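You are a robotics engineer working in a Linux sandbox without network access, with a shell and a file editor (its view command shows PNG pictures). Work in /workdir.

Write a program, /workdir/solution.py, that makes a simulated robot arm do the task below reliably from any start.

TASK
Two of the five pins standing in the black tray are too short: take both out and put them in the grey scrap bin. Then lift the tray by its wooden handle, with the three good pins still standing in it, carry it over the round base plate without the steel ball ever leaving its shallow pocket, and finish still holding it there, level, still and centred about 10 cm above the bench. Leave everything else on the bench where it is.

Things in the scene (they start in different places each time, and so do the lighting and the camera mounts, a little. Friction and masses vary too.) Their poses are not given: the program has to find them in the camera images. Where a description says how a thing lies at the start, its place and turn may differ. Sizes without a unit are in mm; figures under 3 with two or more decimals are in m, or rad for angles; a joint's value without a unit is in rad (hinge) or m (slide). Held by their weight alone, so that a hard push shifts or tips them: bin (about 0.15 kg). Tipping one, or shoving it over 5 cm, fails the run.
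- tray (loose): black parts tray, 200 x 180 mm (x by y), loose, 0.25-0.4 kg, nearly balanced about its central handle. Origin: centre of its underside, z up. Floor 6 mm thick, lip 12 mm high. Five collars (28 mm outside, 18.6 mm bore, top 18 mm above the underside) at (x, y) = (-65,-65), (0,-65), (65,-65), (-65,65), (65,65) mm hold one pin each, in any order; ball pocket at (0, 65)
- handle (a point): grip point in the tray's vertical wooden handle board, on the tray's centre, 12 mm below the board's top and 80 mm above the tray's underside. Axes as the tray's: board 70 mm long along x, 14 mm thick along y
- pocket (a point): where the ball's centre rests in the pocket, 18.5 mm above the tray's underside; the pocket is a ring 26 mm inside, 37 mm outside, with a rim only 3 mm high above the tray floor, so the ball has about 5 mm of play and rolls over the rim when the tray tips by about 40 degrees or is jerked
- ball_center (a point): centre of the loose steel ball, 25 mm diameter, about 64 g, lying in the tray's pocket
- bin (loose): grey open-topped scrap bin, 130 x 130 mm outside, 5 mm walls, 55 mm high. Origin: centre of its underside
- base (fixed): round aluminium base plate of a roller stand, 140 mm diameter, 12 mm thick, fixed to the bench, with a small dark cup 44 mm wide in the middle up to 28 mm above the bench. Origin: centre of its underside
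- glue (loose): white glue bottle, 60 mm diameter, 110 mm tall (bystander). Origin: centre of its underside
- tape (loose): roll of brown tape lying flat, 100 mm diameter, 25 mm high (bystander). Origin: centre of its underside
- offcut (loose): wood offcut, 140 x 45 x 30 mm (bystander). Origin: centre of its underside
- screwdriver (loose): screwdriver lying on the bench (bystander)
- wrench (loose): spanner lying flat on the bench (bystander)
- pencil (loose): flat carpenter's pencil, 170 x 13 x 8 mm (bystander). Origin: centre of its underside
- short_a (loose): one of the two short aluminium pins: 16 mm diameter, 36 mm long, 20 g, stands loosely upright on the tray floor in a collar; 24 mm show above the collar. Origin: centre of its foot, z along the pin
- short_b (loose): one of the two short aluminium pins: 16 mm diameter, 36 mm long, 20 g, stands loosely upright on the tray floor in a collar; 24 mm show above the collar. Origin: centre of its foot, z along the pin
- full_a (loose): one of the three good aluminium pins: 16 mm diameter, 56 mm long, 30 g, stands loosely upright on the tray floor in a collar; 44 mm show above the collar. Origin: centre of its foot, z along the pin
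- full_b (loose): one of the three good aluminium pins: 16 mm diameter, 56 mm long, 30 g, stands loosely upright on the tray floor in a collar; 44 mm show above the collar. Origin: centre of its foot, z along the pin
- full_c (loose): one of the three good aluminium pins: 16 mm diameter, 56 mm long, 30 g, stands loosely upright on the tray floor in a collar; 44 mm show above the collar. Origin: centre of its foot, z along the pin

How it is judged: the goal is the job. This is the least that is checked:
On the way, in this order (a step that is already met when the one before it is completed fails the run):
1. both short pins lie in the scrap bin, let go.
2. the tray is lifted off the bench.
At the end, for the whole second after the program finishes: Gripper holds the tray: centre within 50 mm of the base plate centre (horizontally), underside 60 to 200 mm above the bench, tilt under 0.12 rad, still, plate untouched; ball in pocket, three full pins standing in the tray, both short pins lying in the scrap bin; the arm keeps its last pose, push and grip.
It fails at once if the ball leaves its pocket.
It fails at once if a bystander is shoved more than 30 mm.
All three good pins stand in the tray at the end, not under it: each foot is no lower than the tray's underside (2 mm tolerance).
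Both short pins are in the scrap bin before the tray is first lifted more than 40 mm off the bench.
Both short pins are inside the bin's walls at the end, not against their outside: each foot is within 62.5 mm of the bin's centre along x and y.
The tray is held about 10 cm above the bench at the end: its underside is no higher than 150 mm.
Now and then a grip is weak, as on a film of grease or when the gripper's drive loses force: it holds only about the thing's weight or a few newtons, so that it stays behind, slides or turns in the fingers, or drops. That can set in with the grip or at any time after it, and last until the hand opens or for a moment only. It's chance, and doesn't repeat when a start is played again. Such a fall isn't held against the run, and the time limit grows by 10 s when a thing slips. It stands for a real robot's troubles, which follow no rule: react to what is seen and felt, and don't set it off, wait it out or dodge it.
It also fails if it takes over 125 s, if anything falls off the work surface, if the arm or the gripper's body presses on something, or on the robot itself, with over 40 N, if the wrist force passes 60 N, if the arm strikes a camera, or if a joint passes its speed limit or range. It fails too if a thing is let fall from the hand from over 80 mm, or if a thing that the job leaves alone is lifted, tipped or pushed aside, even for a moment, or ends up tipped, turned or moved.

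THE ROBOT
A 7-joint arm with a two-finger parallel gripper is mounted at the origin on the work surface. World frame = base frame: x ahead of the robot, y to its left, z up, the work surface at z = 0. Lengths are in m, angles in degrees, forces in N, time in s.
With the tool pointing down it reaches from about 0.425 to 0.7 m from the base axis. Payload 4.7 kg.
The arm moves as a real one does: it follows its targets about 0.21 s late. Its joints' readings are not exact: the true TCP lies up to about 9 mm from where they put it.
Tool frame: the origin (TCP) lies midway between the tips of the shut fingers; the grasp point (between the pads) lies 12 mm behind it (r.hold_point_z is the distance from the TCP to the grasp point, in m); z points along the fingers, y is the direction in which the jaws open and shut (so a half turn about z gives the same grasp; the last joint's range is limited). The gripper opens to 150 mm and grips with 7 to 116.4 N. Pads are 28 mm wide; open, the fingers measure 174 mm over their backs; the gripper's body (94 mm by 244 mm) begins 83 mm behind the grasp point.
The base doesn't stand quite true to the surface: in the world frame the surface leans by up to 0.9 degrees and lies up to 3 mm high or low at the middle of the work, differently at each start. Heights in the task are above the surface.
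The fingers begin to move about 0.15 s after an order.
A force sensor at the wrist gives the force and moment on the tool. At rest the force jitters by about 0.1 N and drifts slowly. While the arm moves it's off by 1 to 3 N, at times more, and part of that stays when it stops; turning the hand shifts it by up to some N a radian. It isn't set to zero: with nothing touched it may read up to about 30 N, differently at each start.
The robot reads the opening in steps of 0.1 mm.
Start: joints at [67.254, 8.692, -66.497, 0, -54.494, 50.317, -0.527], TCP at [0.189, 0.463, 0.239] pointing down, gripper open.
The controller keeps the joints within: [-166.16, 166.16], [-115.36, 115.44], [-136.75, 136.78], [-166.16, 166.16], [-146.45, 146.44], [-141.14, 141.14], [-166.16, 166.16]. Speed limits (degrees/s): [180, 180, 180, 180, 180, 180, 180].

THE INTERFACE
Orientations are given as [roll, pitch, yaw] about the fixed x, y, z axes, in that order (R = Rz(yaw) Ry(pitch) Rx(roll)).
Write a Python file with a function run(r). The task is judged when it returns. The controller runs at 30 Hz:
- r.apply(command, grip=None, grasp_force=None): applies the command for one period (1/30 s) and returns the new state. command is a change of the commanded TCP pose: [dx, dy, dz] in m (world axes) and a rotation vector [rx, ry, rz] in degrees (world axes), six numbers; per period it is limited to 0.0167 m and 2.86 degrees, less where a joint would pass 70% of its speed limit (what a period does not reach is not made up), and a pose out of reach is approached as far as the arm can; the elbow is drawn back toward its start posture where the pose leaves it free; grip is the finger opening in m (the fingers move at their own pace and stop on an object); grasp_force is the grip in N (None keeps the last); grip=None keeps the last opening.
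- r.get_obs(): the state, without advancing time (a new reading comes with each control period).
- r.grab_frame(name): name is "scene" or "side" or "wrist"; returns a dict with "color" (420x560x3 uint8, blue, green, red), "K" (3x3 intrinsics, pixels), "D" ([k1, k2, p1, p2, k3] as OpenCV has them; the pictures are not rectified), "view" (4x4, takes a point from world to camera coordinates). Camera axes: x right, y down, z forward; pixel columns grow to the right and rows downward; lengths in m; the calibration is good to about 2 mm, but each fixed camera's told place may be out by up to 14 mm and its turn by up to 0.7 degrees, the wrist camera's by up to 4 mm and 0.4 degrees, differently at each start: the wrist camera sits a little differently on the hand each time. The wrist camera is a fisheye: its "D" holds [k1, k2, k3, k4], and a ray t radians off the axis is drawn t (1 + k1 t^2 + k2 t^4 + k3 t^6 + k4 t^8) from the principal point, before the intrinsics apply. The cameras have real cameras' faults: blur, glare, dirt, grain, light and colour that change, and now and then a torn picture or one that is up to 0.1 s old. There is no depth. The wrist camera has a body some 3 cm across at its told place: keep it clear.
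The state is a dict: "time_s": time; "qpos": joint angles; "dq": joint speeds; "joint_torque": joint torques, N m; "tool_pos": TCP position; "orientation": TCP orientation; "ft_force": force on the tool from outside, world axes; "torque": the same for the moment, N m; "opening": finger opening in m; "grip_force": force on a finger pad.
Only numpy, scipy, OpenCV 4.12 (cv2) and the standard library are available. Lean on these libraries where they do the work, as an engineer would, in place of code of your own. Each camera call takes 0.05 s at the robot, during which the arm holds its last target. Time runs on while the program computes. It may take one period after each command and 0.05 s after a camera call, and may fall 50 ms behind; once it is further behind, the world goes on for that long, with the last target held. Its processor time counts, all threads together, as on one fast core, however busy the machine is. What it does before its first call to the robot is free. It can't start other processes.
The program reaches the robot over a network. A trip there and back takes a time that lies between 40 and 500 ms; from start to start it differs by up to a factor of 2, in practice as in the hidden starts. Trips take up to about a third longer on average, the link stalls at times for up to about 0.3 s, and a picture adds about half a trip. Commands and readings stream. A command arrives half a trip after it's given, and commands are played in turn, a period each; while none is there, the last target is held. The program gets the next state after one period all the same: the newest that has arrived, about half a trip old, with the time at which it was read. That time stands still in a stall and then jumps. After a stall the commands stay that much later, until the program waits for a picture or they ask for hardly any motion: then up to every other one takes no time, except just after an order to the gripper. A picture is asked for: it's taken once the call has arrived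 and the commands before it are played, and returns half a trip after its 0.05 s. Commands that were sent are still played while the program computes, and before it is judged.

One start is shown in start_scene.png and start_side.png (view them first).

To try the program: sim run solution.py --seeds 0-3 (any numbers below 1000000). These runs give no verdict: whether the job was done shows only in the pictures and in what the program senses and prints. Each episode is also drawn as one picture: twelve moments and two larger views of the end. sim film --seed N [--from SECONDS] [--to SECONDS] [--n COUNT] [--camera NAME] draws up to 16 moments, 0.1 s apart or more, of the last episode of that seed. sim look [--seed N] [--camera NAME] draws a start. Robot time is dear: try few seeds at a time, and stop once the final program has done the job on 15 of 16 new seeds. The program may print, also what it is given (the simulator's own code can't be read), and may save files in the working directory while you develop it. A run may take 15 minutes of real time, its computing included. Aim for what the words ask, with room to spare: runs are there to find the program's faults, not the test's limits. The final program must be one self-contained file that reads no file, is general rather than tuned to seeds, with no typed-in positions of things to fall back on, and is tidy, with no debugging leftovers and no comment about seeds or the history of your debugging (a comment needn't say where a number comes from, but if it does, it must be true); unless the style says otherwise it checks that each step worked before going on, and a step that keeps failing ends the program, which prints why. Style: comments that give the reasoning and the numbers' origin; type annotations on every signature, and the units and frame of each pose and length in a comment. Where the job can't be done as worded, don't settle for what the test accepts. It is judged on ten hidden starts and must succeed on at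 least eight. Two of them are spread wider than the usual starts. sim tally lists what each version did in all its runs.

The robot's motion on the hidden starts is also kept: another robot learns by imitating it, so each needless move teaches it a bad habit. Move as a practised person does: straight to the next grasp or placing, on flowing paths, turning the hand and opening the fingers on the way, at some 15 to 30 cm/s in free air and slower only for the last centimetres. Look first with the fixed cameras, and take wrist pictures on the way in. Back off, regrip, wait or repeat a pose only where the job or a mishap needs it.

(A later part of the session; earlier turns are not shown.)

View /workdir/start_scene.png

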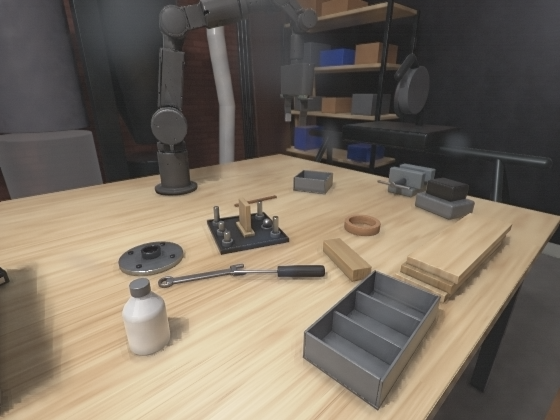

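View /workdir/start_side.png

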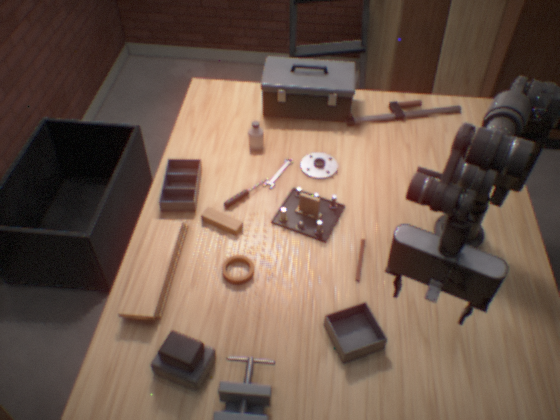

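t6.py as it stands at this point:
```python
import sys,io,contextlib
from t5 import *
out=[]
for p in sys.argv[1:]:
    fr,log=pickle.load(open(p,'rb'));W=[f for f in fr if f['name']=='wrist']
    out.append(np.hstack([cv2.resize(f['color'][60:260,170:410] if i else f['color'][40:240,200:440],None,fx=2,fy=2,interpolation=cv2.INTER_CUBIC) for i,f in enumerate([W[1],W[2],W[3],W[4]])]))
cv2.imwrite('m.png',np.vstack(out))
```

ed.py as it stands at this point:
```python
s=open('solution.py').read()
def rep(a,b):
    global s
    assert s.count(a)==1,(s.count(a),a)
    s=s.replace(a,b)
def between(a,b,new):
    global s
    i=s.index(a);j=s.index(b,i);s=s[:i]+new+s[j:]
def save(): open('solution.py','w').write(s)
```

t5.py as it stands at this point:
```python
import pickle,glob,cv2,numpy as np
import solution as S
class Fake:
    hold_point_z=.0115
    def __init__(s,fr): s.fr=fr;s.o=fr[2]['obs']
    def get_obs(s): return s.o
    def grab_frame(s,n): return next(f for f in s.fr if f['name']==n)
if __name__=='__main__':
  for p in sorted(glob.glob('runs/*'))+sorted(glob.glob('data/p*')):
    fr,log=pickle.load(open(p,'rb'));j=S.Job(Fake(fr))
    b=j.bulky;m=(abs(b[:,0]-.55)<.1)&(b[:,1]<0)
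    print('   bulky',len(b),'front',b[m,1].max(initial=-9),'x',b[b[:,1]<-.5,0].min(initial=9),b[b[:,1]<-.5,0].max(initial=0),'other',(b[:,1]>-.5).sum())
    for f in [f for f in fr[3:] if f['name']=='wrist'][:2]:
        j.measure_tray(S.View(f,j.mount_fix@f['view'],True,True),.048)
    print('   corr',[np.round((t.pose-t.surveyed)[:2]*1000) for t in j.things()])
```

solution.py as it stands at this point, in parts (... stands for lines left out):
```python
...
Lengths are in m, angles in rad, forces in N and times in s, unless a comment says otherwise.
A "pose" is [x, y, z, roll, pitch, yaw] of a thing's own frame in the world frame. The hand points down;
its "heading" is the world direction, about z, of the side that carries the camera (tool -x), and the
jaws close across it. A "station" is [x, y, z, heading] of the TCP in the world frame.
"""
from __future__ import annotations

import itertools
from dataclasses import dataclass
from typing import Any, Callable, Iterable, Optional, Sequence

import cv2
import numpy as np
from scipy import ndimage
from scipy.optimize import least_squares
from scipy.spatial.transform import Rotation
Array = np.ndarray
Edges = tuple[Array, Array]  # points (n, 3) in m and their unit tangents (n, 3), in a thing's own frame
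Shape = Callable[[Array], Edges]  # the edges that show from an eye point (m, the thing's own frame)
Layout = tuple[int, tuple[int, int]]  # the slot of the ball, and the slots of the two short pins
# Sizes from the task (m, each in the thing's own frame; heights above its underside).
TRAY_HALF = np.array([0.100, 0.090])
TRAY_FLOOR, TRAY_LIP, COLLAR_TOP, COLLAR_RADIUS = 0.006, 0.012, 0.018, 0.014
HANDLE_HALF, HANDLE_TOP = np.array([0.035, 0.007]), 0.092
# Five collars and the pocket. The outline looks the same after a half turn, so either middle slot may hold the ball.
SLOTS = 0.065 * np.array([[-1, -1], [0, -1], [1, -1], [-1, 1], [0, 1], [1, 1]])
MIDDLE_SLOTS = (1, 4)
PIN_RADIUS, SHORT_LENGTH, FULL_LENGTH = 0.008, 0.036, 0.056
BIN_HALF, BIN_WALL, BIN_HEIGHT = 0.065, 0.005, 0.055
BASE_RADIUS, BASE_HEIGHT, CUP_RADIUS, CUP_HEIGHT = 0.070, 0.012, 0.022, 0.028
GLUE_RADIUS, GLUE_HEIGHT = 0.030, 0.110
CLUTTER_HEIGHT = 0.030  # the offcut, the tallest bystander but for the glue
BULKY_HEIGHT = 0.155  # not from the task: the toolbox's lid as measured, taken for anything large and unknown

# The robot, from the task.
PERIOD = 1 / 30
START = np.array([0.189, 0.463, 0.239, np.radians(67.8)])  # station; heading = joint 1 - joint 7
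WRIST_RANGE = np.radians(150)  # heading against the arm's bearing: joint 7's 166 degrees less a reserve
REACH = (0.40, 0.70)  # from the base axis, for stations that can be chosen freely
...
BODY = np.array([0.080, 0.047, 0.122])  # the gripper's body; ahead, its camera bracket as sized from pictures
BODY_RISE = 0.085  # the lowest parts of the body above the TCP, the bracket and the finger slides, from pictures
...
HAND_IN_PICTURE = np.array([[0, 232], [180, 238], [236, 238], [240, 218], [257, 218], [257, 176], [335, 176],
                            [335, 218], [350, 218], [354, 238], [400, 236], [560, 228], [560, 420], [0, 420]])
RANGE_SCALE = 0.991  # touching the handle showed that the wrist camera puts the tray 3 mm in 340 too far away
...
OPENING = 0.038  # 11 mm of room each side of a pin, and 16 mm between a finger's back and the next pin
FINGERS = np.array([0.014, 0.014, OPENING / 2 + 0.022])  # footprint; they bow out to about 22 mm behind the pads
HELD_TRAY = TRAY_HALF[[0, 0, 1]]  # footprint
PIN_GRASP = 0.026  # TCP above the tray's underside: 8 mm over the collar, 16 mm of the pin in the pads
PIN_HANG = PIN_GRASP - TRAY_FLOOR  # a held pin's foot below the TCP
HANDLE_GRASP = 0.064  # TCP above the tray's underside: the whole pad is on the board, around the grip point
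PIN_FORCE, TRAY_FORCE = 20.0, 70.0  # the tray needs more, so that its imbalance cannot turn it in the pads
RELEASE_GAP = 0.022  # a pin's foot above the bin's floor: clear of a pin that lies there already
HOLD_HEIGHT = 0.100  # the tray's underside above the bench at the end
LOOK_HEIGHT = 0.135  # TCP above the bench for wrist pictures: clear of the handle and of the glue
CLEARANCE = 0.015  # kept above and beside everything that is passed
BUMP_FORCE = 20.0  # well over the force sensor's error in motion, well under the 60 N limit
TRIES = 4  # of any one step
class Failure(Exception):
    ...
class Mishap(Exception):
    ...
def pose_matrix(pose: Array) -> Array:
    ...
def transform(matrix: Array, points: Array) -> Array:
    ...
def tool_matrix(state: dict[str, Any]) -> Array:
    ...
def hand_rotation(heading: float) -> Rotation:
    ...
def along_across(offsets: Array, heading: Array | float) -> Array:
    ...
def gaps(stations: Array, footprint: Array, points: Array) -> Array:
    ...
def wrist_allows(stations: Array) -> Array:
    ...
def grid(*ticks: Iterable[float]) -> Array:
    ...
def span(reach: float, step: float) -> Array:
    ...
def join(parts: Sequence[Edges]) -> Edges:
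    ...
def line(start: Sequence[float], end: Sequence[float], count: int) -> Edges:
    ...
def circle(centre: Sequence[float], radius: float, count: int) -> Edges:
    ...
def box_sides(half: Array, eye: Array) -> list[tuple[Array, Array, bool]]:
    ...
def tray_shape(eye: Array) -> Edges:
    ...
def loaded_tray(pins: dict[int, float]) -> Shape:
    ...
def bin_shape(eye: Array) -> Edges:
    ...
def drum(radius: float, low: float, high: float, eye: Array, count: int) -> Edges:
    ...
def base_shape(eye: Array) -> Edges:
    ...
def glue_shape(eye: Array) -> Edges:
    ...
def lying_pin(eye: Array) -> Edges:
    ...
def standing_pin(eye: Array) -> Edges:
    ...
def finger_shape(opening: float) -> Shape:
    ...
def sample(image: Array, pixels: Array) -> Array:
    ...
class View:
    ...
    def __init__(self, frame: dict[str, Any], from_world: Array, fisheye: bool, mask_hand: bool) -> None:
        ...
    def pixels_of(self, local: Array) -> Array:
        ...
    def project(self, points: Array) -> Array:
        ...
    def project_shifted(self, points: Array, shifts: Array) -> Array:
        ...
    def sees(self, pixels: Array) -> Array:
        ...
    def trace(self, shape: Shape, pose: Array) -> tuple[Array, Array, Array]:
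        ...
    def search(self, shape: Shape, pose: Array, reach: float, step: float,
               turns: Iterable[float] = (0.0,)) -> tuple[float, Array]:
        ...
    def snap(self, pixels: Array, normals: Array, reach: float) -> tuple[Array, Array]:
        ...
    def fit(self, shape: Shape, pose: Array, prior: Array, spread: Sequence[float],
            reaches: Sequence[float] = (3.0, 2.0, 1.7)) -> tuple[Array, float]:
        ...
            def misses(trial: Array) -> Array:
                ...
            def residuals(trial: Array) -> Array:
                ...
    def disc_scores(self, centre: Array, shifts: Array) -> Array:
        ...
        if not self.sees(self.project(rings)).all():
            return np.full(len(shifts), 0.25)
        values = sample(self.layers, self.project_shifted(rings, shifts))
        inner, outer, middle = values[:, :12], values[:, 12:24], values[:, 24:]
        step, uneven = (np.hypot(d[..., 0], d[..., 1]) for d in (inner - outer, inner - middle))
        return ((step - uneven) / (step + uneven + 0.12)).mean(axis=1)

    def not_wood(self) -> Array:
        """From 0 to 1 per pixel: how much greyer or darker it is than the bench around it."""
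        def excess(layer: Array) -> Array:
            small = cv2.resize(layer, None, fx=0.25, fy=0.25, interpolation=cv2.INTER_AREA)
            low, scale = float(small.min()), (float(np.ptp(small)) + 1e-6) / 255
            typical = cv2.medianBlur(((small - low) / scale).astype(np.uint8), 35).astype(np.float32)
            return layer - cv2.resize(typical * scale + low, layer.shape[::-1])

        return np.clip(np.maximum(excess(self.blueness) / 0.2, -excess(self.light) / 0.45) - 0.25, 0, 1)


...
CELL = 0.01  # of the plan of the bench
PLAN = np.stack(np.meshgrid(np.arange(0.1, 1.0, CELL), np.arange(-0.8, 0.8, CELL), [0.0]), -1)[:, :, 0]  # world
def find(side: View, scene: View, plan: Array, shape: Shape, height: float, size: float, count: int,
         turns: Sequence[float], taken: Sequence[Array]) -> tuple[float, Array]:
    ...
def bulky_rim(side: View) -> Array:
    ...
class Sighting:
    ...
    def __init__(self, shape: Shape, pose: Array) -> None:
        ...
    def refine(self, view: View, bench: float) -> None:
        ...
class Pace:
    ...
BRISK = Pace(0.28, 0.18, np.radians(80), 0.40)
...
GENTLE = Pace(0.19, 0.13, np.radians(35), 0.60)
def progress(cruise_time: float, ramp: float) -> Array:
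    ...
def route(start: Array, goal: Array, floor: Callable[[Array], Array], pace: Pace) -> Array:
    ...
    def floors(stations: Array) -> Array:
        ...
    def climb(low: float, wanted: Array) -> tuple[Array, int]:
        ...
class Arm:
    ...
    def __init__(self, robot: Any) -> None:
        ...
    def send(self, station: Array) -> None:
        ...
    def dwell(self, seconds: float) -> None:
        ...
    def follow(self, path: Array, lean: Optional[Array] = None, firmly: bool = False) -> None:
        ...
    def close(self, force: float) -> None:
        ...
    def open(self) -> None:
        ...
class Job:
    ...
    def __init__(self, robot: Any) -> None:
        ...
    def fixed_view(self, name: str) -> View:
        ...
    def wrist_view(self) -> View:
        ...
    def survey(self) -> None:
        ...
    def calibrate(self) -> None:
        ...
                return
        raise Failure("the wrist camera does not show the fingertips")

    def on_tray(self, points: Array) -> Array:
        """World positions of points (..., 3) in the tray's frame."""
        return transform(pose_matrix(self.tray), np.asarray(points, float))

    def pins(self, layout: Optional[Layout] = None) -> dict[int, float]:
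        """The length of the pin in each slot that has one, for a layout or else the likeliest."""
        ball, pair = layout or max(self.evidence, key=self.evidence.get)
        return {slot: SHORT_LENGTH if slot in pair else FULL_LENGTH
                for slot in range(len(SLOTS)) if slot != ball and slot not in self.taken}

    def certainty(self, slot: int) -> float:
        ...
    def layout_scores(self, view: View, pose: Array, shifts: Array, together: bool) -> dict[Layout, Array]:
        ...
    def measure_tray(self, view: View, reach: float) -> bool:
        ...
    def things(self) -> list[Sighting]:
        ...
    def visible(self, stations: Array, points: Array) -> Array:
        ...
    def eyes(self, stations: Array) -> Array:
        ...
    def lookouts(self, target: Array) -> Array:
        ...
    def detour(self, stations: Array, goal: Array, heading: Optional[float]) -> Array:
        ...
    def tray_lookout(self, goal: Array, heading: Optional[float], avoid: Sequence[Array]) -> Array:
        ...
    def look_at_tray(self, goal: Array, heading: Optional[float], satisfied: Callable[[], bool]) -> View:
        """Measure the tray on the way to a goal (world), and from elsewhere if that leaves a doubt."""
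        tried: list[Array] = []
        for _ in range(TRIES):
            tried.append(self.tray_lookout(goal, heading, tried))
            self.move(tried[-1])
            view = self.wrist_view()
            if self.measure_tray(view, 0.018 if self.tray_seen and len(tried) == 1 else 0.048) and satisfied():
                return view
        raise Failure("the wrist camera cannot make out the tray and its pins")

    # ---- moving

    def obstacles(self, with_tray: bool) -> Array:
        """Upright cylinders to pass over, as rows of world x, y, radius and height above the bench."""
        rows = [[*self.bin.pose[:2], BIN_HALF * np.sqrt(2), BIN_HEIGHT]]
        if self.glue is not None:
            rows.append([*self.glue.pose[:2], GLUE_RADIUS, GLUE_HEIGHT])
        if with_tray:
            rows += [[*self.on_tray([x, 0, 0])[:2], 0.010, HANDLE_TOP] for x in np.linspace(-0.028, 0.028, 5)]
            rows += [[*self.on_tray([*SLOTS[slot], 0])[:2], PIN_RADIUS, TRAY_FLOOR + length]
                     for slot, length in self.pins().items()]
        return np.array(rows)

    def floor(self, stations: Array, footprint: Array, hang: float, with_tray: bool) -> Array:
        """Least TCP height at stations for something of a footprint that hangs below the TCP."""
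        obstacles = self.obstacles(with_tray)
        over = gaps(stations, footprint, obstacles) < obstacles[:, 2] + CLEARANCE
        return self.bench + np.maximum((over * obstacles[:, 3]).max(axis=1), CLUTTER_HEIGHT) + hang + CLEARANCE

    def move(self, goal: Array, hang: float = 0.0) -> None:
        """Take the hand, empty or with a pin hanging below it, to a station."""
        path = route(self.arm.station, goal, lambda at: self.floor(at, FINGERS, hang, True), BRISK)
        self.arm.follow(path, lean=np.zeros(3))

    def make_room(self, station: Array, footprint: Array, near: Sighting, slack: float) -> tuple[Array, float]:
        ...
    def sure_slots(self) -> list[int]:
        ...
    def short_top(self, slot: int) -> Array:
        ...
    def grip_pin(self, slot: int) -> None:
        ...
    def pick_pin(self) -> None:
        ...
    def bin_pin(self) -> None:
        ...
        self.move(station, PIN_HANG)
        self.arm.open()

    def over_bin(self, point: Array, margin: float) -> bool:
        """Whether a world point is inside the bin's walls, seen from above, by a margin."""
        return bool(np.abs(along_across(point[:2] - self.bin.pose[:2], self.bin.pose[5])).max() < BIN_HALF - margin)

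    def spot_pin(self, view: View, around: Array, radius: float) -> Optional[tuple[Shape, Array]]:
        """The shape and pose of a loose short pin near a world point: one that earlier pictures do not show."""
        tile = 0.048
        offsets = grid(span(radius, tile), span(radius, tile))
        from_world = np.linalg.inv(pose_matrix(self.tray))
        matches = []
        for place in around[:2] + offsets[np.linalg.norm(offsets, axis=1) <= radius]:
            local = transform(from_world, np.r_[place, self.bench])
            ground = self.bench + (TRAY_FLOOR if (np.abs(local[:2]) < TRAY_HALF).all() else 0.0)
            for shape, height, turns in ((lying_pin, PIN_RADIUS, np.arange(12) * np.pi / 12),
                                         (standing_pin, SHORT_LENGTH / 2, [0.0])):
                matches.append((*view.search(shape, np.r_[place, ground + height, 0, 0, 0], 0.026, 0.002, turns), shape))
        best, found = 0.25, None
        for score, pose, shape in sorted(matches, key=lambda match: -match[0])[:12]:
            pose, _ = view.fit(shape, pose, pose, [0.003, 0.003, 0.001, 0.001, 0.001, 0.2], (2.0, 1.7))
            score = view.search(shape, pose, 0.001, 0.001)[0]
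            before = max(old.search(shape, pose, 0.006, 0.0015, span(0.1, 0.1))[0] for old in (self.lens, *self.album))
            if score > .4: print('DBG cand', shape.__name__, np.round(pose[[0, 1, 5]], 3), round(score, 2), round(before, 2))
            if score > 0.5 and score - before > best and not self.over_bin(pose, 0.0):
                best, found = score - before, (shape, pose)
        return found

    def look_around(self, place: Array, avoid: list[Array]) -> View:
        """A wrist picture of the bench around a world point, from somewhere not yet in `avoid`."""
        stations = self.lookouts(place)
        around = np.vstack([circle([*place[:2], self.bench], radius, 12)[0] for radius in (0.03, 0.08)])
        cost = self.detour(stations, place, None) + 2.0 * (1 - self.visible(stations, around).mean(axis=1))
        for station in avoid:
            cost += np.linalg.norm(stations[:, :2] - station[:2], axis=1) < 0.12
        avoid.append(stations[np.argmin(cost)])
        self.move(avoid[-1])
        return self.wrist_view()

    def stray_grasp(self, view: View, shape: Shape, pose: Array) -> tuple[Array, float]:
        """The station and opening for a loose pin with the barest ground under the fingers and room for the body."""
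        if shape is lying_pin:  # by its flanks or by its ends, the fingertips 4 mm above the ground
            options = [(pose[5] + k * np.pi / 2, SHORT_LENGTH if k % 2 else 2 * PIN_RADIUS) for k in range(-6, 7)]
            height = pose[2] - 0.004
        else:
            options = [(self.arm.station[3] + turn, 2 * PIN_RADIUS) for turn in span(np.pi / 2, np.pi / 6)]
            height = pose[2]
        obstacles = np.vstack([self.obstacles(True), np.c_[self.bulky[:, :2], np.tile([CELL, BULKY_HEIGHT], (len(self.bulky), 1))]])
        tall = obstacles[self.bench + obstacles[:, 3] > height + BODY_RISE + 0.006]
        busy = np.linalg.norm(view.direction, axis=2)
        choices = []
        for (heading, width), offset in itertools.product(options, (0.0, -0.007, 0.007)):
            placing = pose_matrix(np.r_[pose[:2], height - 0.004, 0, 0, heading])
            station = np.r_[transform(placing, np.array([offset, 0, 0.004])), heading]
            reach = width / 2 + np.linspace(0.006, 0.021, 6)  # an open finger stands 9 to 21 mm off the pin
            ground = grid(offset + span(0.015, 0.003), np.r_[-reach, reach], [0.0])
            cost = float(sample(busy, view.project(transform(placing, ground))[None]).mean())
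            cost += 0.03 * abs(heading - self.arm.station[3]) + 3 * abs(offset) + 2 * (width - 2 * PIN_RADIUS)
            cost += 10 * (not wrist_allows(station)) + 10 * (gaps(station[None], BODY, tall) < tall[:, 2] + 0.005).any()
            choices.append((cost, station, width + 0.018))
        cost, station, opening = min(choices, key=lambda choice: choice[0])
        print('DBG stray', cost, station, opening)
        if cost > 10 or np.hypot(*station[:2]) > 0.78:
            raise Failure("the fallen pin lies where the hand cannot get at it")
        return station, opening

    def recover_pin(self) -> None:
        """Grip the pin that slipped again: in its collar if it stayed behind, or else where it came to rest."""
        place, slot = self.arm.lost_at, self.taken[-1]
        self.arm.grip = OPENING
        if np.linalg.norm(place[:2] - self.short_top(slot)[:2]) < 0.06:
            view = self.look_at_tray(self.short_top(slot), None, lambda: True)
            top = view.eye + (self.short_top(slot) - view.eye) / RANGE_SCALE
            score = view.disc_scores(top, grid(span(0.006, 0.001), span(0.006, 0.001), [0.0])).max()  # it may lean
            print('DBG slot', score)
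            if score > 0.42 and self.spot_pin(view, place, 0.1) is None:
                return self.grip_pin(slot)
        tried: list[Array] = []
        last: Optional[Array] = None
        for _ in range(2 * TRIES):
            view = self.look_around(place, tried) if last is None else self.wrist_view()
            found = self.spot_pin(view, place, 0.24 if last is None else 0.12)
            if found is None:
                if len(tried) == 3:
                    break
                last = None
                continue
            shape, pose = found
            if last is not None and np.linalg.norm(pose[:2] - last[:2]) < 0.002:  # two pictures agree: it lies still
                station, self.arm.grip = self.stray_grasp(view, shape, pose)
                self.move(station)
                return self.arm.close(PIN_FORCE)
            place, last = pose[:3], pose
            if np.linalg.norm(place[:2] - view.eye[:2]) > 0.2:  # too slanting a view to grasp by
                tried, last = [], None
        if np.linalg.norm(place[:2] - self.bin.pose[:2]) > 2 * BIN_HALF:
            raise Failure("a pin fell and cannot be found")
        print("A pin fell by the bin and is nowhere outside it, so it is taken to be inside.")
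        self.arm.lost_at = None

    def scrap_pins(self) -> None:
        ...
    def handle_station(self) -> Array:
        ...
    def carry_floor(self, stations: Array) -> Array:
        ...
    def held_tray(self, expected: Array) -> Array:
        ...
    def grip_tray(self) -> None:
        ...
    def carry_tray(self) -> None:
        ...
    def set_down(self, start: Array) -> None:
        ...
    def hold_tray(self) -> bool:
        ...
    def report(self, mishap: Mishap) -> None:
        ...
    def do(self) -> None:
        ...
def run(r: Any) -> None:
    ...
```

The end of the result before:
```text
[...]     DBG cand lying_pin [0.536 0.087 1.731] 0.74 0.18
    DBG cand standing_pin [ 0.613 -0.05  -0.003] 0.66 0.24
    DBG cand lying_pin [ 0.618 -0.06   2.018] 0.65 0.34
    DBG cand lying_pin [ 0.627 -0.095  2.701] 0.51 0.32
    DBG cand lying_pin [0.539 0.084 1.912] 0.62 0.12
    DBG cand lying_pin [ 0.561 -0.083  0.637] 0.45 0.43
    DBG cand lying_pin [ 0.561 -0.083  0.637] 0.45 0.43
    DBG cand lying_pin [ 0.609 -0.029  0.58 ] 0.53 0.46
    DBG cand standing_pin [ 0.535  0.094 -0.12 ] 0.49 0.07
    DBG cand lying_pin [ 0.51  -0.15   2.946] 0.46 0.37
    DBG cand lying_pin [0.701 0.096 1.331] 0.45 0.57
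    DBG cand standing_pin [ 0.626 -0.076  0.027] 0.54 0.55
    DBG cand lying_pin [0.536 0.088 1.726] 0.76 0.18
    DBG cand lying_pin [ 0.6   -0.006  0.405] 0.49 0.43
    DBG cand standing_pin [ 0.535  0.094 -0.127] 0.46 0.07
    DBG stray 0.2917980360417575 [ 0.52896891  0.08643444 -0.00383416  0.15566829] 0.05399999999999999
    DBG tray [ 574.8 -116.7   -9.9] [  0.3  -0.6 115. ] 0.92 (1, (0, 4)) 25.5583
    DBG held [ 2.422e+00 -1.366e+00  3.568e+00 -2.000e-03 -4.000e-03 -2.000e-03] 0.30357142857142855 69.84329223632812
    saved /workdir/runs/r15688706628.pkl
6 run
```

```bash
cd /workdir; cat > t6.py <<'E'
import sys,pickle,cv2,numpy as np
out=[]
for p in sys.argv[1:]:
    a=p.split(':');fr,log=pickle.load(open(a[0],'rb'));W=[f for f in fr if f['name']=='wrist']
    for i in a[1].split(','):
        f=W[int(i)];im=cv2.resize(f['color'][40:260,130:450],None,fx=2,fy=2,interpolation=cv2.INTER_CUBIC)
        cv2.putText(im,'%s %s t=%.1f %s'%(a[0][-8:-4],i,f['obs']['time_s'],np.round(f['obs']['tool_pos'][:2],2)),(5,430),0,.6,(0,255,0),2);out.append(im)
out+=[out[0]*0]*(-len(out)%3);cv2.imwrite('m.png',np.vstack([np.hstack(out[i:i+3]) for i in range(0,len(out),3)]))
E
python t6.py runs/r15647964231.pkl:2,3,5 runs/r15677162881.pkl:3,4,7 runs/r15663562400.pkl:2,3,4 runs/r15679766744.pkl:3 runs/r15688706628.pkl:3,4
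```

View /workdir/m.png

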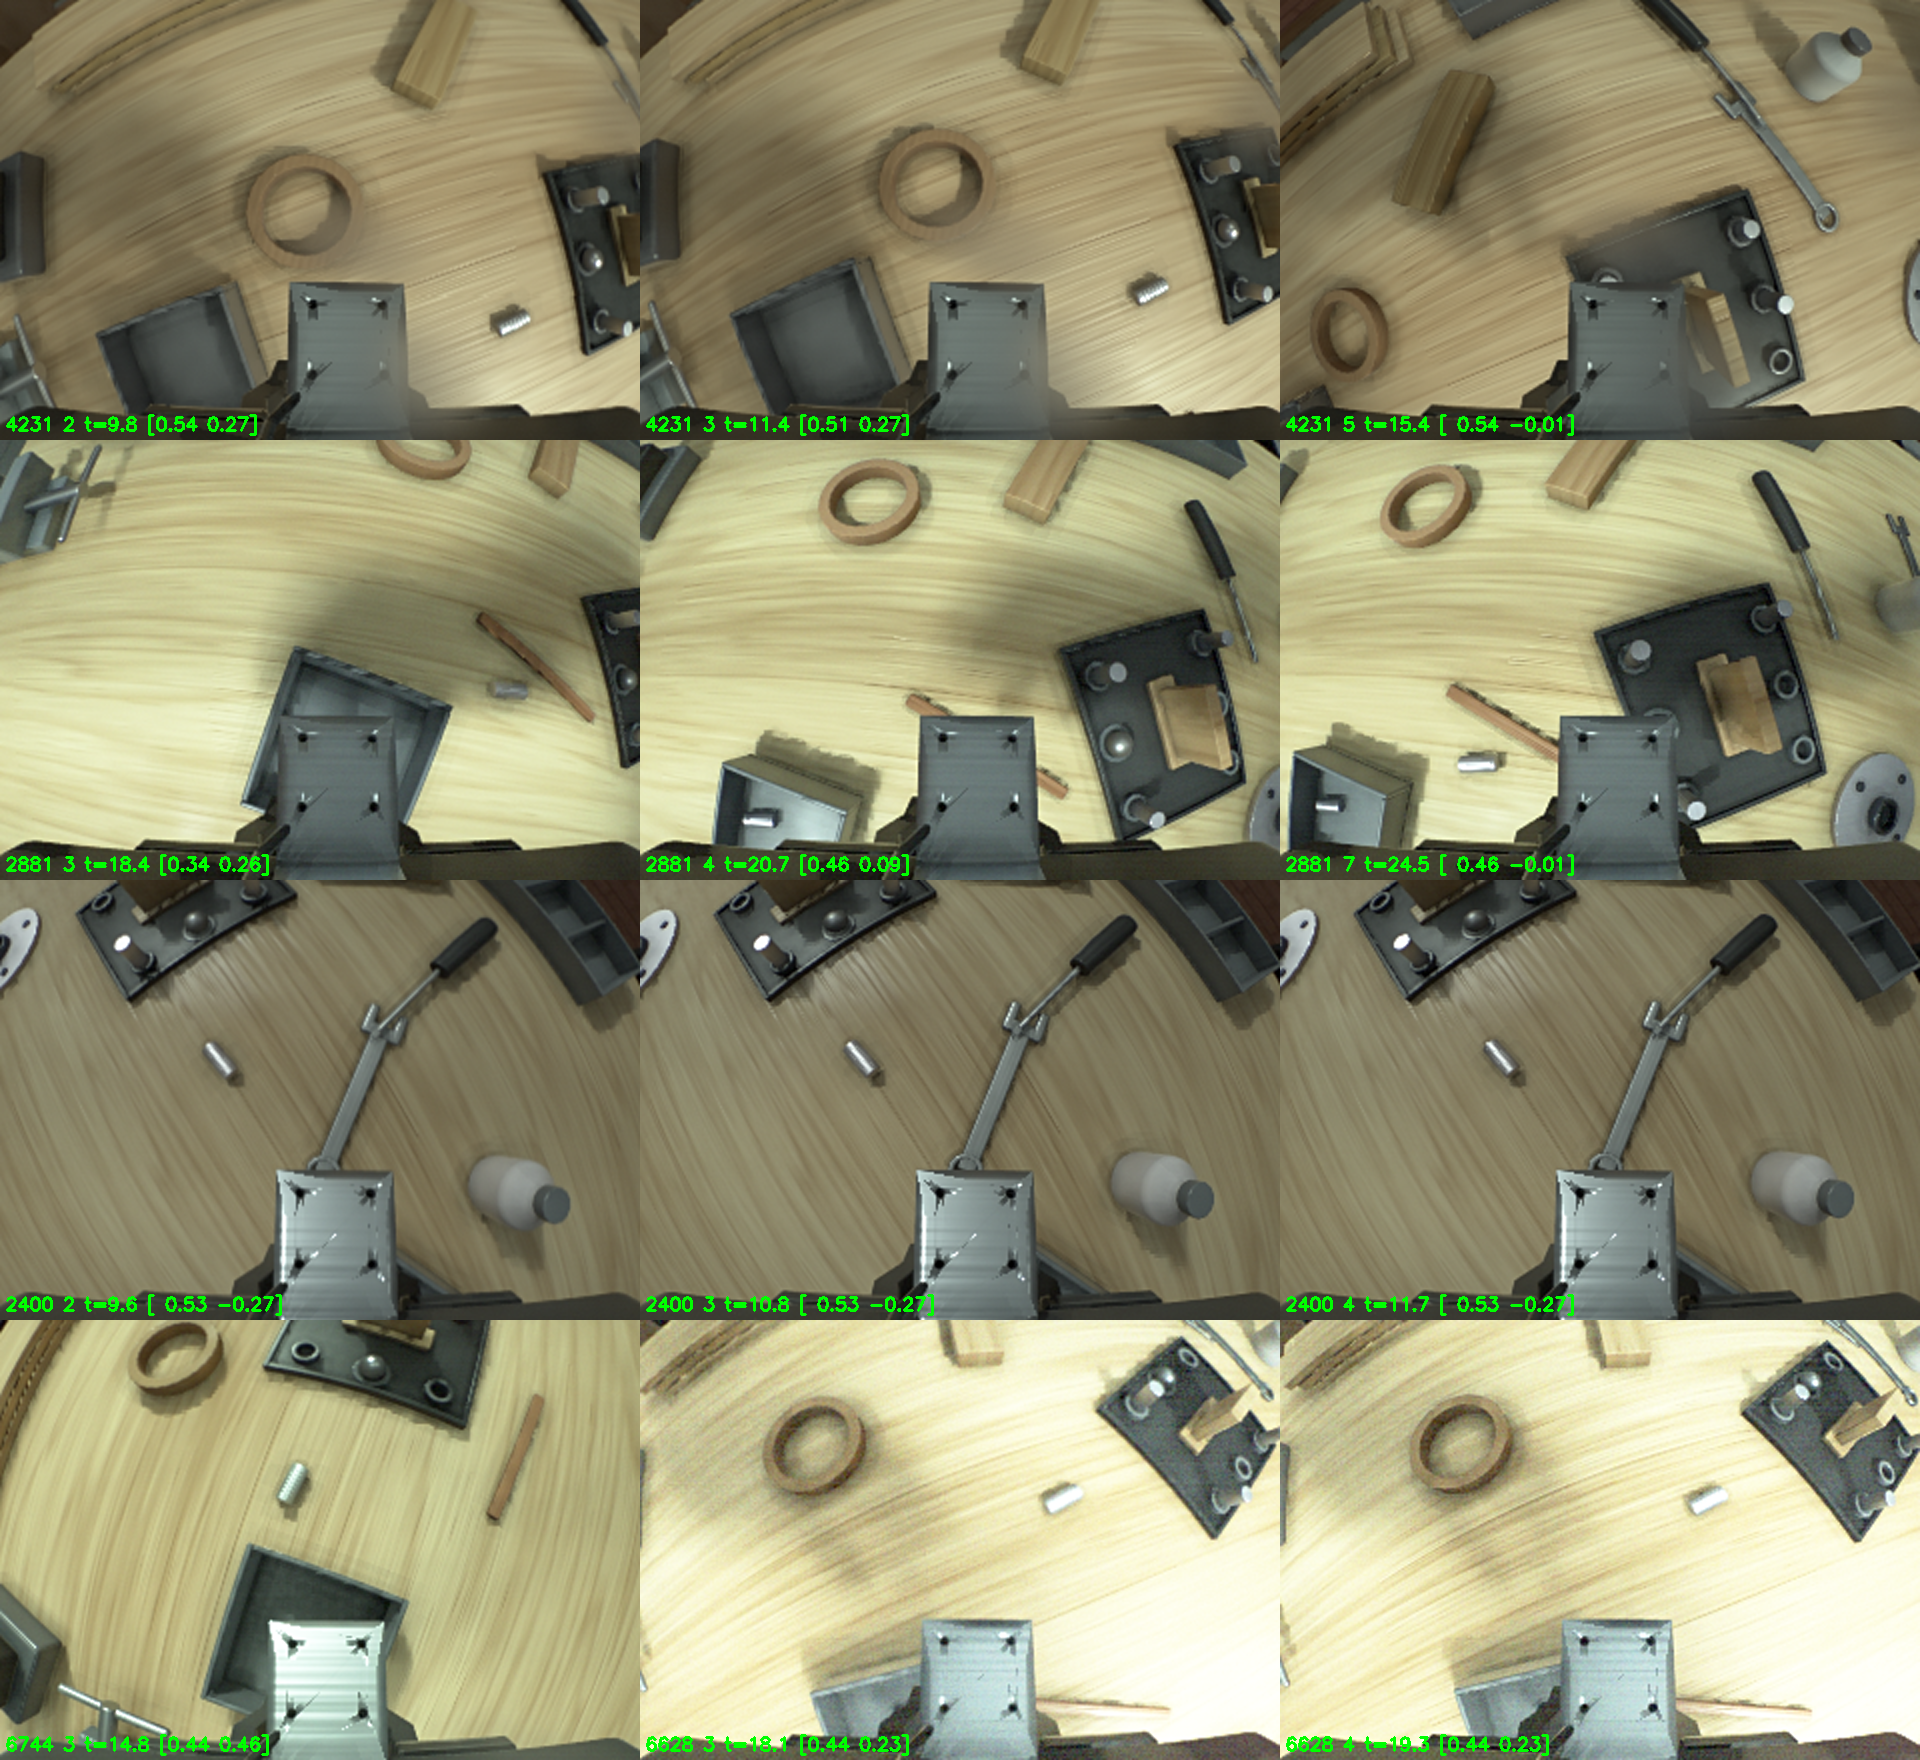

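```bash
cd /workdir; python - <<'E'
from ed import *
rep("import itertools\n","import copy\nimport itertools\n")
rep("PIN_RADIUS, SHORT_LENGTH, FULL_LENGTH = 0.008, 0.036, 0.056\n","PIN_RADIUS, SHORT_LENGTH, FULL_LENGTH = 0.008, 0.036, 0.056\nPOCKET_RADIUS, BALL_TOP = 0.0185, 0.031\n")
rep('''    def not_wood(self)''','''    def without(self, cylinders: Array, ground: float) -> View:
        """A copy that is blind to the edges of upright cylinders (rows of world x, y, radius, height above ground)."""
        blind = copy.copy(self)
        blind.direction = self.direction.copy()
        for x, y, radius, height in cylinders:
            rings = np.vstack([circle([x, y, z], radius + 0.002, 12)[0] for z in (ground, ground + height)])
            cv2.fillConvexPoly(blind.direction, cv2.convexHull(np.rint(self.project(rings)).astype(np.int32)), (0, 0))
        return blind

    def not_wood(self)''')
between("    def obstacles(self","    def floor(self",'''    def obstacles(self, with_tray: bool) -> Array:
        """What stands on the bench as upright cylinders: rows of world x, y, radius and height above the bench."""
        walls = np.vstack([np.linspace(a, b, 12) for a, b, _ in box_sides(np.full(2, BIN_HALF - BIN_WALL), np.zeros(3))])
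        rows = [[*xy, BIN_WALL, BIN_HEIGHT] for xy in self.bin.pose[:2] + along_across(walls, -self.bin.pose[5])]
        rows.append([*self.base.pose[:2], BASE_RADIUS, CUP_HEIGHT])
        if self.glue is not None:
            rows.append([*self.glue.pose[:2], GLUE_RADIUS, GLUE_HEIGHT])
        if with_tray:
            parts = [(SLOTS[self.layout()[0]], POCKET_RADIUS, BALL_TOP)]
            parts += [(xy, COLLAR_RADIUS, COLLAR_TOP) for xy in SLOTS]
            parts += [(SLOTS[slot], PIN_RADIUS, TRAY_FLOOR + length) for slot, length in self.pins().items()]
            for x in span(0.030, 0.010):  # the handle, and its foot as sized from pictures
                parts += [((x, 0.0), 0.009, HANDLE_TOP), ((x, 0.0), 0.015, COLLAR_TOP)]
            rows += [[*self.on_tray([*xy, 0.0])[:2], radius, height] for xy, radius, height in parts]
        return np.array(rows)

''')
rep('''    def pins(self, layout''','''    def layout(self) -> Layout:
        """The layout that the pictures so far favour."""
        return max(self.evidence, key=self.evidence.get)

    def pins(self, layout''')
rep("layout or max(self.evidence, key=self.evidence.get)","layout or self.layout()")
between("    def spot_pin","    def look_around",'''    def spot_pin(self, view: View, around: Array, radius: float) -> Optional[tuple[Shape, Array]]:
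        """Shape and pose of a loose short pin outside the bin, near a world point, that earlier pictures do not show."""
        view, tile = view.without(self.obstacles(True), self.bench), 0.048
        offsets = grid(span(radius, tile), span(radius, tile))
        matches = []
        for place in around[:2] + offsets[np.linalg.norm(offsets, axis=1) <= radius]:
            for shape, height, turns in ((lying_pin, PIN_RADIUS, np.arange(12) * np.pi / 12),
                                         (standing_pin, SHORT_LENGTH / 2, [0.0])):
                guess = np.r_[place, self.ground(place) + height, 0, 0, 0]
                matches.append((*view.search(shape, guess, 0.026, 0.002, turns), shape, height))
        best, found = 0.25, None
        for _, pose, shape, height in sorted(matches, key=lambda match: -match[0])[:8]:
            pose[2] = self.ground(pose[:2]) + height
            score, pose = view.search(shape, pose, 0.005, 0.001, span(0.2, 0.05))
            before = max(old.search(shape, pose, 0.006, 0.0015)[0] for old in (self.lens, *self.album))
            if score > .4: print('DBG cand', shape.__name__, np.round(pose[[0, 1, 5]], 3), round(score, 2), round(before, 2))
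            # A pin scores 0.6 or more; parts of the spanner and the pencil up to 0.5.
            if score > 0.52 and score - before > best and not self.over_bin(pose, 0.0):
                best, found = score - before, (shape, pose)
        return found

    def ground(self, place: Array) -> float:
        """World height of what a pin would lie on at a world x, y: the tray's floor or the bench."""
        in_tray = (np.abs(along_across(place - self.tray[:2], self.tray[5])) < TRAY_HALF).all()
        return self.bench + (TRAY_FLOOR if in_tray else 0.0)

    def still_in_collar(self, view: View, slot: int) -> bool:
        """Whether a short pin's top shows over a slot, up to 6 mm aside, for it may lean."""
        top = view.eye + (self.short_top(slot) - view.eye) / RANGE_SCALE
        shifts = grid(span(0.006, 0.001), span(0.006, 0.001), [0.0])
        # An empty collar's bore is a disc as well, but no lighter than the tray's floor.
        floor = sample(view.light, view.project(self.on_tray(grid([-0.07, 0.07], span(0.03, 0.01), [TRAY_FLOOR])))[None])
        lighter = sample(view.light, view.project(top + shifts)[None])[0] > np.median(floor) + 0.2
        print('DBG slot', (view.disc_scores(top, shifts) * lighter).max())
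        return bool((view.disc_scores(top, shifts) * lighter).max() > 0.4)

''')
between("        obstacles = np.vstack([self.obstacles(True), np.c_","        busy =",'''        things = self.obstacles(True)
        tall = np.vstack([things[self.bench + things[:, 3] > height + BODY_RISE + 0.004],
                          np.c_[self.bulky[:, :2], np.tile([CELL, BULKY_HEIGHT], (len(self.bulky), 1))]])
''')
between("            cost += 0.03 * abs(heading","        cost, station, opening = min",'''            cost += 0.03 * abs(heading - self.arm.station[3]) + 5 * abs(offset) + 4 * (width - 2 * PIN_RADIUS)
            fingertips = np.array([0.014, 0.014, width / 2 + 0.021])
            blocked = (not wrist_allows(station) or (gaps(station[None], BODY, tall) < tall[:, 2] + 0.005).any()
                       or (gaps(station[None], fingertips, things) < things[:, 2]).any())
            choices.append((cost + 10 * blocked, station, width + 0.018))
''')
between("            top = view.eye + (self.short_top(slot) - view.eye) / RANGE_SCALE\n            score","        tried: list[Array] = []\n        last",'''            if self.still_in_collar(view, slot):
                return self.grip_pin(slot)
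''')
rep("last[:2]) < 0.002:","last[:2]) < 0.003:")
save()
E
cat > t9.py <<'E'
import sys,io,contextlib
from t5 import *
def load(p,n):
    fr,log=pickle.load(open(p,'rb'));W=[f for f in fr if f['name']=='wrist']
    with contextlib.redirect_stdout(io.StringIO()):
        j=S.Job(Fake(fr));V=[S.View(f,j.mount_fix@f['view'],True,True) for f in W]
        for v in V[1:n+1]: j.measure_tray(v,.048);j.album.append(v)
    return j,V
if __name__=='__main__':
  for p,n,tk,idx,c in [('r15647964231',1,[0],(2,3,5),(.5,.05)),('r15677162881',2,[0,1],(3,4,7),(.48,.03)),('r15663562400',1,[3],(2,3,4),(.53,-.1)),('r15679766744',2,[3,5],(3,4),(.5,.3)),('r15688706628',2,[0,4],(3,4),(.54,.08))]:
    j,V=load('runs/%s.pkl'%p,n);j.taken=tk
    for i in idx:
        print(p,i);r=j.spot_pin(V[i],np.array(c),.24)
        if r:
            print('   ->',r[0].__name__,r[1].round(4))
            j.stray_grasp(V[i],*r)
  # collar test: every slot that is short, before and after
  for p in sorted(glob.glob('runs/r15[034]*')):
    fr,log=pickle.load(open(p,'rb'))
    if len([f for f in fr if f['name']=='wrist'])<4: continue
    j,V=load(p,1);buf=io.StringIO()
    with contextlib.redirect_stdout(buf):
        for k in (1,3):
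            sl=j.layout()[1] if k==1 else sl
            if k==3: j.taken=list(sl)
            j.measure_tray(V[k],.02)
            for s in sl: j.still_in_collar(V[k],s)
    print([l[9:13] for l in buf.getvalue().split('\n') if 'slot' in l])
E
python t9.py
```

```text
r15647964231 2
DBG cand lying_pin [0.484 0.086 1.621] 0.72 0.06
DBG cand lying_pin [ 0.599 -0.006  2.98 ] 0.48 0.35
DBG cand lying_pin [ 0.423 -0.027  1.421] 0.46 0.29
DBG cand lying_pin [ 0.423 -0.026  1.459] 0.47 0.29
DBG cand lying_pin [0.652 0.211 2.93 ] 0.4 0.48
DBG cand lying_pin [0.483 0.086 1.571] 0.7 0.06
DBG cand lying_pin [ 0.607 -0.029  1.471] 0.41 0.38
DBG cand lying_pin [ 0.423 -0.026  1.459] 0.46 0.29
   -> lying_pin [0.484  0.086  0.003  0.     0.     1.6208]
DBG stray 0.3821196523054343 [ 4.84349854e-01  7.90087482e-02 -9.74588521e-04  1.62079633e+00] 0.034
r15647964231 3
DBG cand lying_pin [0.487 0.085 1.621] 0.75 0.05
DBG cand lying_pin [0.649 0.212 2.88 ] 0.45 0.4
DBG cand standing_pin [0.632 0.218 0.15 ] 0.43 0.2
DBG cand lying_pin [ 0.425 -0.114  1.521] 0.42 0.08
DBG cand lying_pin [ 0.6   -0.005 -0.1  ] 0.4 0.34
DBG cand lying_pin [ 0.425 -0.115  1.471] 0.41 0.09
DBG cand lying_pin [ 0.425 -0.115  1.471] 0.41 0.09
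   -> lying_pin [0.487  0.085  0.003  0.     0.     1.6208]
DBG stray 0.377569251333068 [ 4.87000000e-01  8.50000000e-02 -9.74588521e-04  1.62079633e+00] 0.034
r15647964231 5
DBG cand lying_pin [0.62  0.263 1.259] 0.5 0.24
DBG cand lying_pin [ 0.606 -0.152  1.621] 0.44 0.34
DBG cand lying_pin [ 0.55  -0.159  0.212] 0.45 0.35
r15677162881 3
DBG cand lying_pin [0.452 0.099 1.671] 0.66 0.13
DBG cand lying_pin [0.452 0.099 1.671] 0.66 0.13
DBG cand lying_pin [0.452 0.099 1.683] 0.66 0.13
DBG cand lying_pin [0.452 0.099 1.683] 0.66 0.13
DBG cand standing_pin [0.451 0.105 0.2  ] 0.53 0.13
DBG cand lying_pin [0.456 0.006 1.209] 0.51 0.06
DBG cand lying_pin [0.456 0.006 1.209] 0.51 0.06
DBG cand lying_pin [0.456 0.006 1.209] 0.51 0.06
   -> lying_pin [4.5200e-01 9.9000e-02 1.3000e-03 0.0000e+00 0.0000e+00 1.6708e+00]
DBG stray 0.3932979231222373 [ 0.452       0.099      -0.00266954  1.67079633] 0.034
r15677162881 4
DBG cand lying_pin [ 0.582 -0.006  2.144] 0.42 0.41
DBG cand standing_pin [ 0.515  0.129 -0.05 ] 0.41 0.48
DBG cand lying_pin [0.459 0.267 1.459] 0.47 0.45
DBG cand lying_pin [0.511 0.125 1.097] 0.41 0.51
r15677162881 7
DBG cand lying_pin [0.451 0.108 1.683] 0.69 0.08
DBG cand lying_pin [0.451 0.108 1.671] 0.69 0.08
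DBG cand lying_pin [0.451 0.108 1.671] 0.69 0.08
DBG cand lying_pin [0.511 0.123 1.209] 0.56 0.49
DBG cand standing_pin [0.456 0.089 0.1  ] 0.44 0.15
DBG cand lying_pin [0.451 0.108 1.671] 0.69 0.08
   -> lying_pin [4.5100e-01 1.0800e-01 1.3000e-03 0.0000e+00 0.0000e+00 1.6826e+00]
DBG stray 0.33271205633320766 [ 0.451       0.108      -0.00266954  1.68259571] 0.034
r15663562400 2
DBG cand lying_pin [ 0.527 -0.098  1.721] 0.76 0.0
DBG cand standing_pin [ 0.661 -0.142 -0.15 ] 0.49 0.0
DBG cand lying_pin [ 0.776 -0.112  0.412] 0.55 0.27
DBG cand lying_pin [0.668 0.043 1.521] 0.5 0.39
DBG cand lying_pin [0.499 0.014 0.312] 0.45 0.31
DBG cand standing_pin [ 0.639 -0.17  -0.15 ] 0.44 0.0
DBG cand lying_pin [ 0.637 -0.173  0.685] 0.43 0.0
DBG cand standing_pin [ 0.53  -0.119 -0.05 ] 0.42 0.0
   -> lying_pin [ 5.2700e-01 -9.8000e-02  1.2000e-03  0.0000e+00  0.0000e+00  1.7208e+00]
DBG stray 0.1495478172643882 [ 0.527      -0.098      -0.00275376  1.72079633] 0.034
r15663562400 3
DBG cand lying_pin [ 0.526 -0.099  1.721] 0.78 0.0
DBG cand lying_pin [ 0.777 -0.113  0.374] 0.57 0.29
DBG cand standing_pin [ 0.66  -0.142 -0.15 ] 0.48 0.0
DBG cand lying_pin [0.499 0.013 0.312] 0.47 0.31
DBG cand lying_pin [ 0.638 -0.173  0.735] 0.47 0.0
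DBG cand lying_pin [0.662 0.011 0.474] 0.46 0.24
DBG cand standing_pin [ 0.64 -0.17  0.2 ] 0.43 0.0
DBG cand lying_pin [0.668 0.043 1.471] 0.47 0.37
   -> lying_pin [ 5.2600e-01 -9.9000e-02  1.2000e-03  0.0000e+00  0.0000e+00  1.7208e+00]
DBG stray 0.15564713076193154 [ 0.526      -0.099      -0.00275376  1.72079633] 0.034
r15663562400 4
DBG cand lying_pin [ 0.526 -0.099  1.721] 0.75 0.0
DBG cand lying_pin [ 0.777 -0.112  0.362] 0.56 0.26
DBG cand standing_pin [ 0.66  -0.143 -0.05 ] 0.49 0.0
DBG cand lying_pin [ 0.637 -0.173  0.635] 0.48 0.0
DBG cand lying_pin [0.501 0.006 2.78 ] 0.51 0.37
DBG cand standing_pin [ 0.639 -0.17  -0.1  ] 0.45 0.0
DBG cand lying_pin [ 0.637 -0.173  0.635] 0.48 0.0
DBG cand lying_pin [0.662 0.011 0.474] 0.45 0.24
   -> lying_pin [ 5.2600e-01 -9.9000e-02  1.2000e-03  0.0000e+00  0.0000e+00  1.7208e+00]
DBG stray 0.1574690510376197 [ 0.526      -0.099      -0.00275376  1.72079633] 0.034
r15679766744 3
DBG cand lying_pin [0.516 0.314 1.471] 0.77 0.06
DBG cand lying_pin [0.678 0.18  0.15 ] 0.57 0.45
DBG cand lying_pin [0.333 0.261 1.409] 0.53 0.0
DBG cand lying_pin [0.333 0.261 1.421] 0.53 0.0
DBG cand lying_pin [0.514 0.317 1.247] 0.57 0.05
DBG cand lying_pin [0.675 0.181 0.   ] 0.56 0.44
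DBG cand lying_pin [0.517 0.314 1.471] 0.77 0.06
DBG cand lying_pin [0.675 0.181 3.08 ] 0.55 0.42
   -> lying_pin [0.517  0.314  0.0029 0.     0.     1.4708]
DBG stray 0.33238244685090584 [ 0.52396503  0.31330117 -0.00113772 -0.1       ] 0.05399999999999999
r15679766744 4
DBG cand lying_pin [0.517 0.314 1.471] 0.77 0.06
DBG cand lying_pin [0.677 0.181 0.1  ] 0.59 0.46
DBG cand lying_pin [0.675 0.182 0.1  ] 0.58 0.45
DBG cand lying_pin [0.675 0.182 0.1  ] 0.58 0.45
DBG cand lying_pin [0.334 0.26  1.409] 0.48 0.0
DBG cand lying_pin [0.517 0.314 1.471] 0.77 0.06
DBG cand lying_pin [0.334 0.26  1.421] 0.48 0.0
DBG cand lying_pin [0.681 0.248 0.   ] 0.45 0.48
   -> lying_pin [0.517  0.314  0.0029 0.     0.     1.4708]
DBG stray 0.3345078292743067 [ 0.52396503  0.31330117 -0.00113772 -0.1       ] 0.05399999999999999
r15688706628 3
DBG cand lying_pin [0.536 0.086 1.733] 0.74 0.15
DBG cand standing_pin [0.534 0.094 0.   ] 0.49 0.07
DBG cand lying_pin [0.7   0.094 1.359] 0.47 0.56
DBG cand lying_pin [0.735 0.097 2.88 ] 0.44 0.26
DBG cand lying_pin [ 0.614 -0.015  1.994] 0.41 0.26
DBG cand lying_pin [0.739 0.112 2.83 ] 0.4 0.16
DBG cand lying_pin [ 0.472 -0.083  1.883] 0.41 0.43
DBG cand lying_pin [0.809 0.094 2.88 ] 0.41 0.18
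   -> lying_pin [5.3600e-01 8.6000e-02 5.0000e-04 0.0000e+00 0.0000e+00 1.7326e+00]
DBG stray 0.34789591485815907 [ 0.52909143  0.08487234 -0.00354557  0.16179939] 0.05399999999999999
r15688706628 4
DBG cand lying_pin [0.536 0.086 1.733] 0.77 0.15
DBG cand lying_pin [0.7   0.094 1.359] 0.53 0.56
DBG cand standing_pin [0.534 0.093 0.15 ] 0.46 0.07
DBG cand lying_pin [0.735 0.096 2.83 ] 0.46 0.26
DBG cand lying_pin [0.538 0.007 1.671] 0.4 0.33
DBG cand lying_pin [0.538 0.007 1.671] 0.4 0.33
   -> lying_pin [5.3600e-01 8.6000e-02 5.0000e-04 0.0000e+00 0.0000e+00 1.7326e+00]
DBG stray 0.36522076482134724 [ 0.52909143  0.08487234 -0.00354557  0.16179939] 0.05399999999999999
['0.73', '0.79', '0.0', '0.0']
['0.66', '0.62', '0.15', '-0.0']
['0.55', '0.52', '0.00', '0.0']
['0.58', '0.79', '0.23', '0.11']
['0.73', '0.68', '0.08', '0.16']
['0.77', '0.59', '0.16', '0.14']
['0.50', '0.73', '0.16', '0.0']
['0.50', '0.74', '0.0', '0.0']
['0.63', '0.63', '0.0', '0.0']
['0.54', '0.74', '0.0', '0.04']
```

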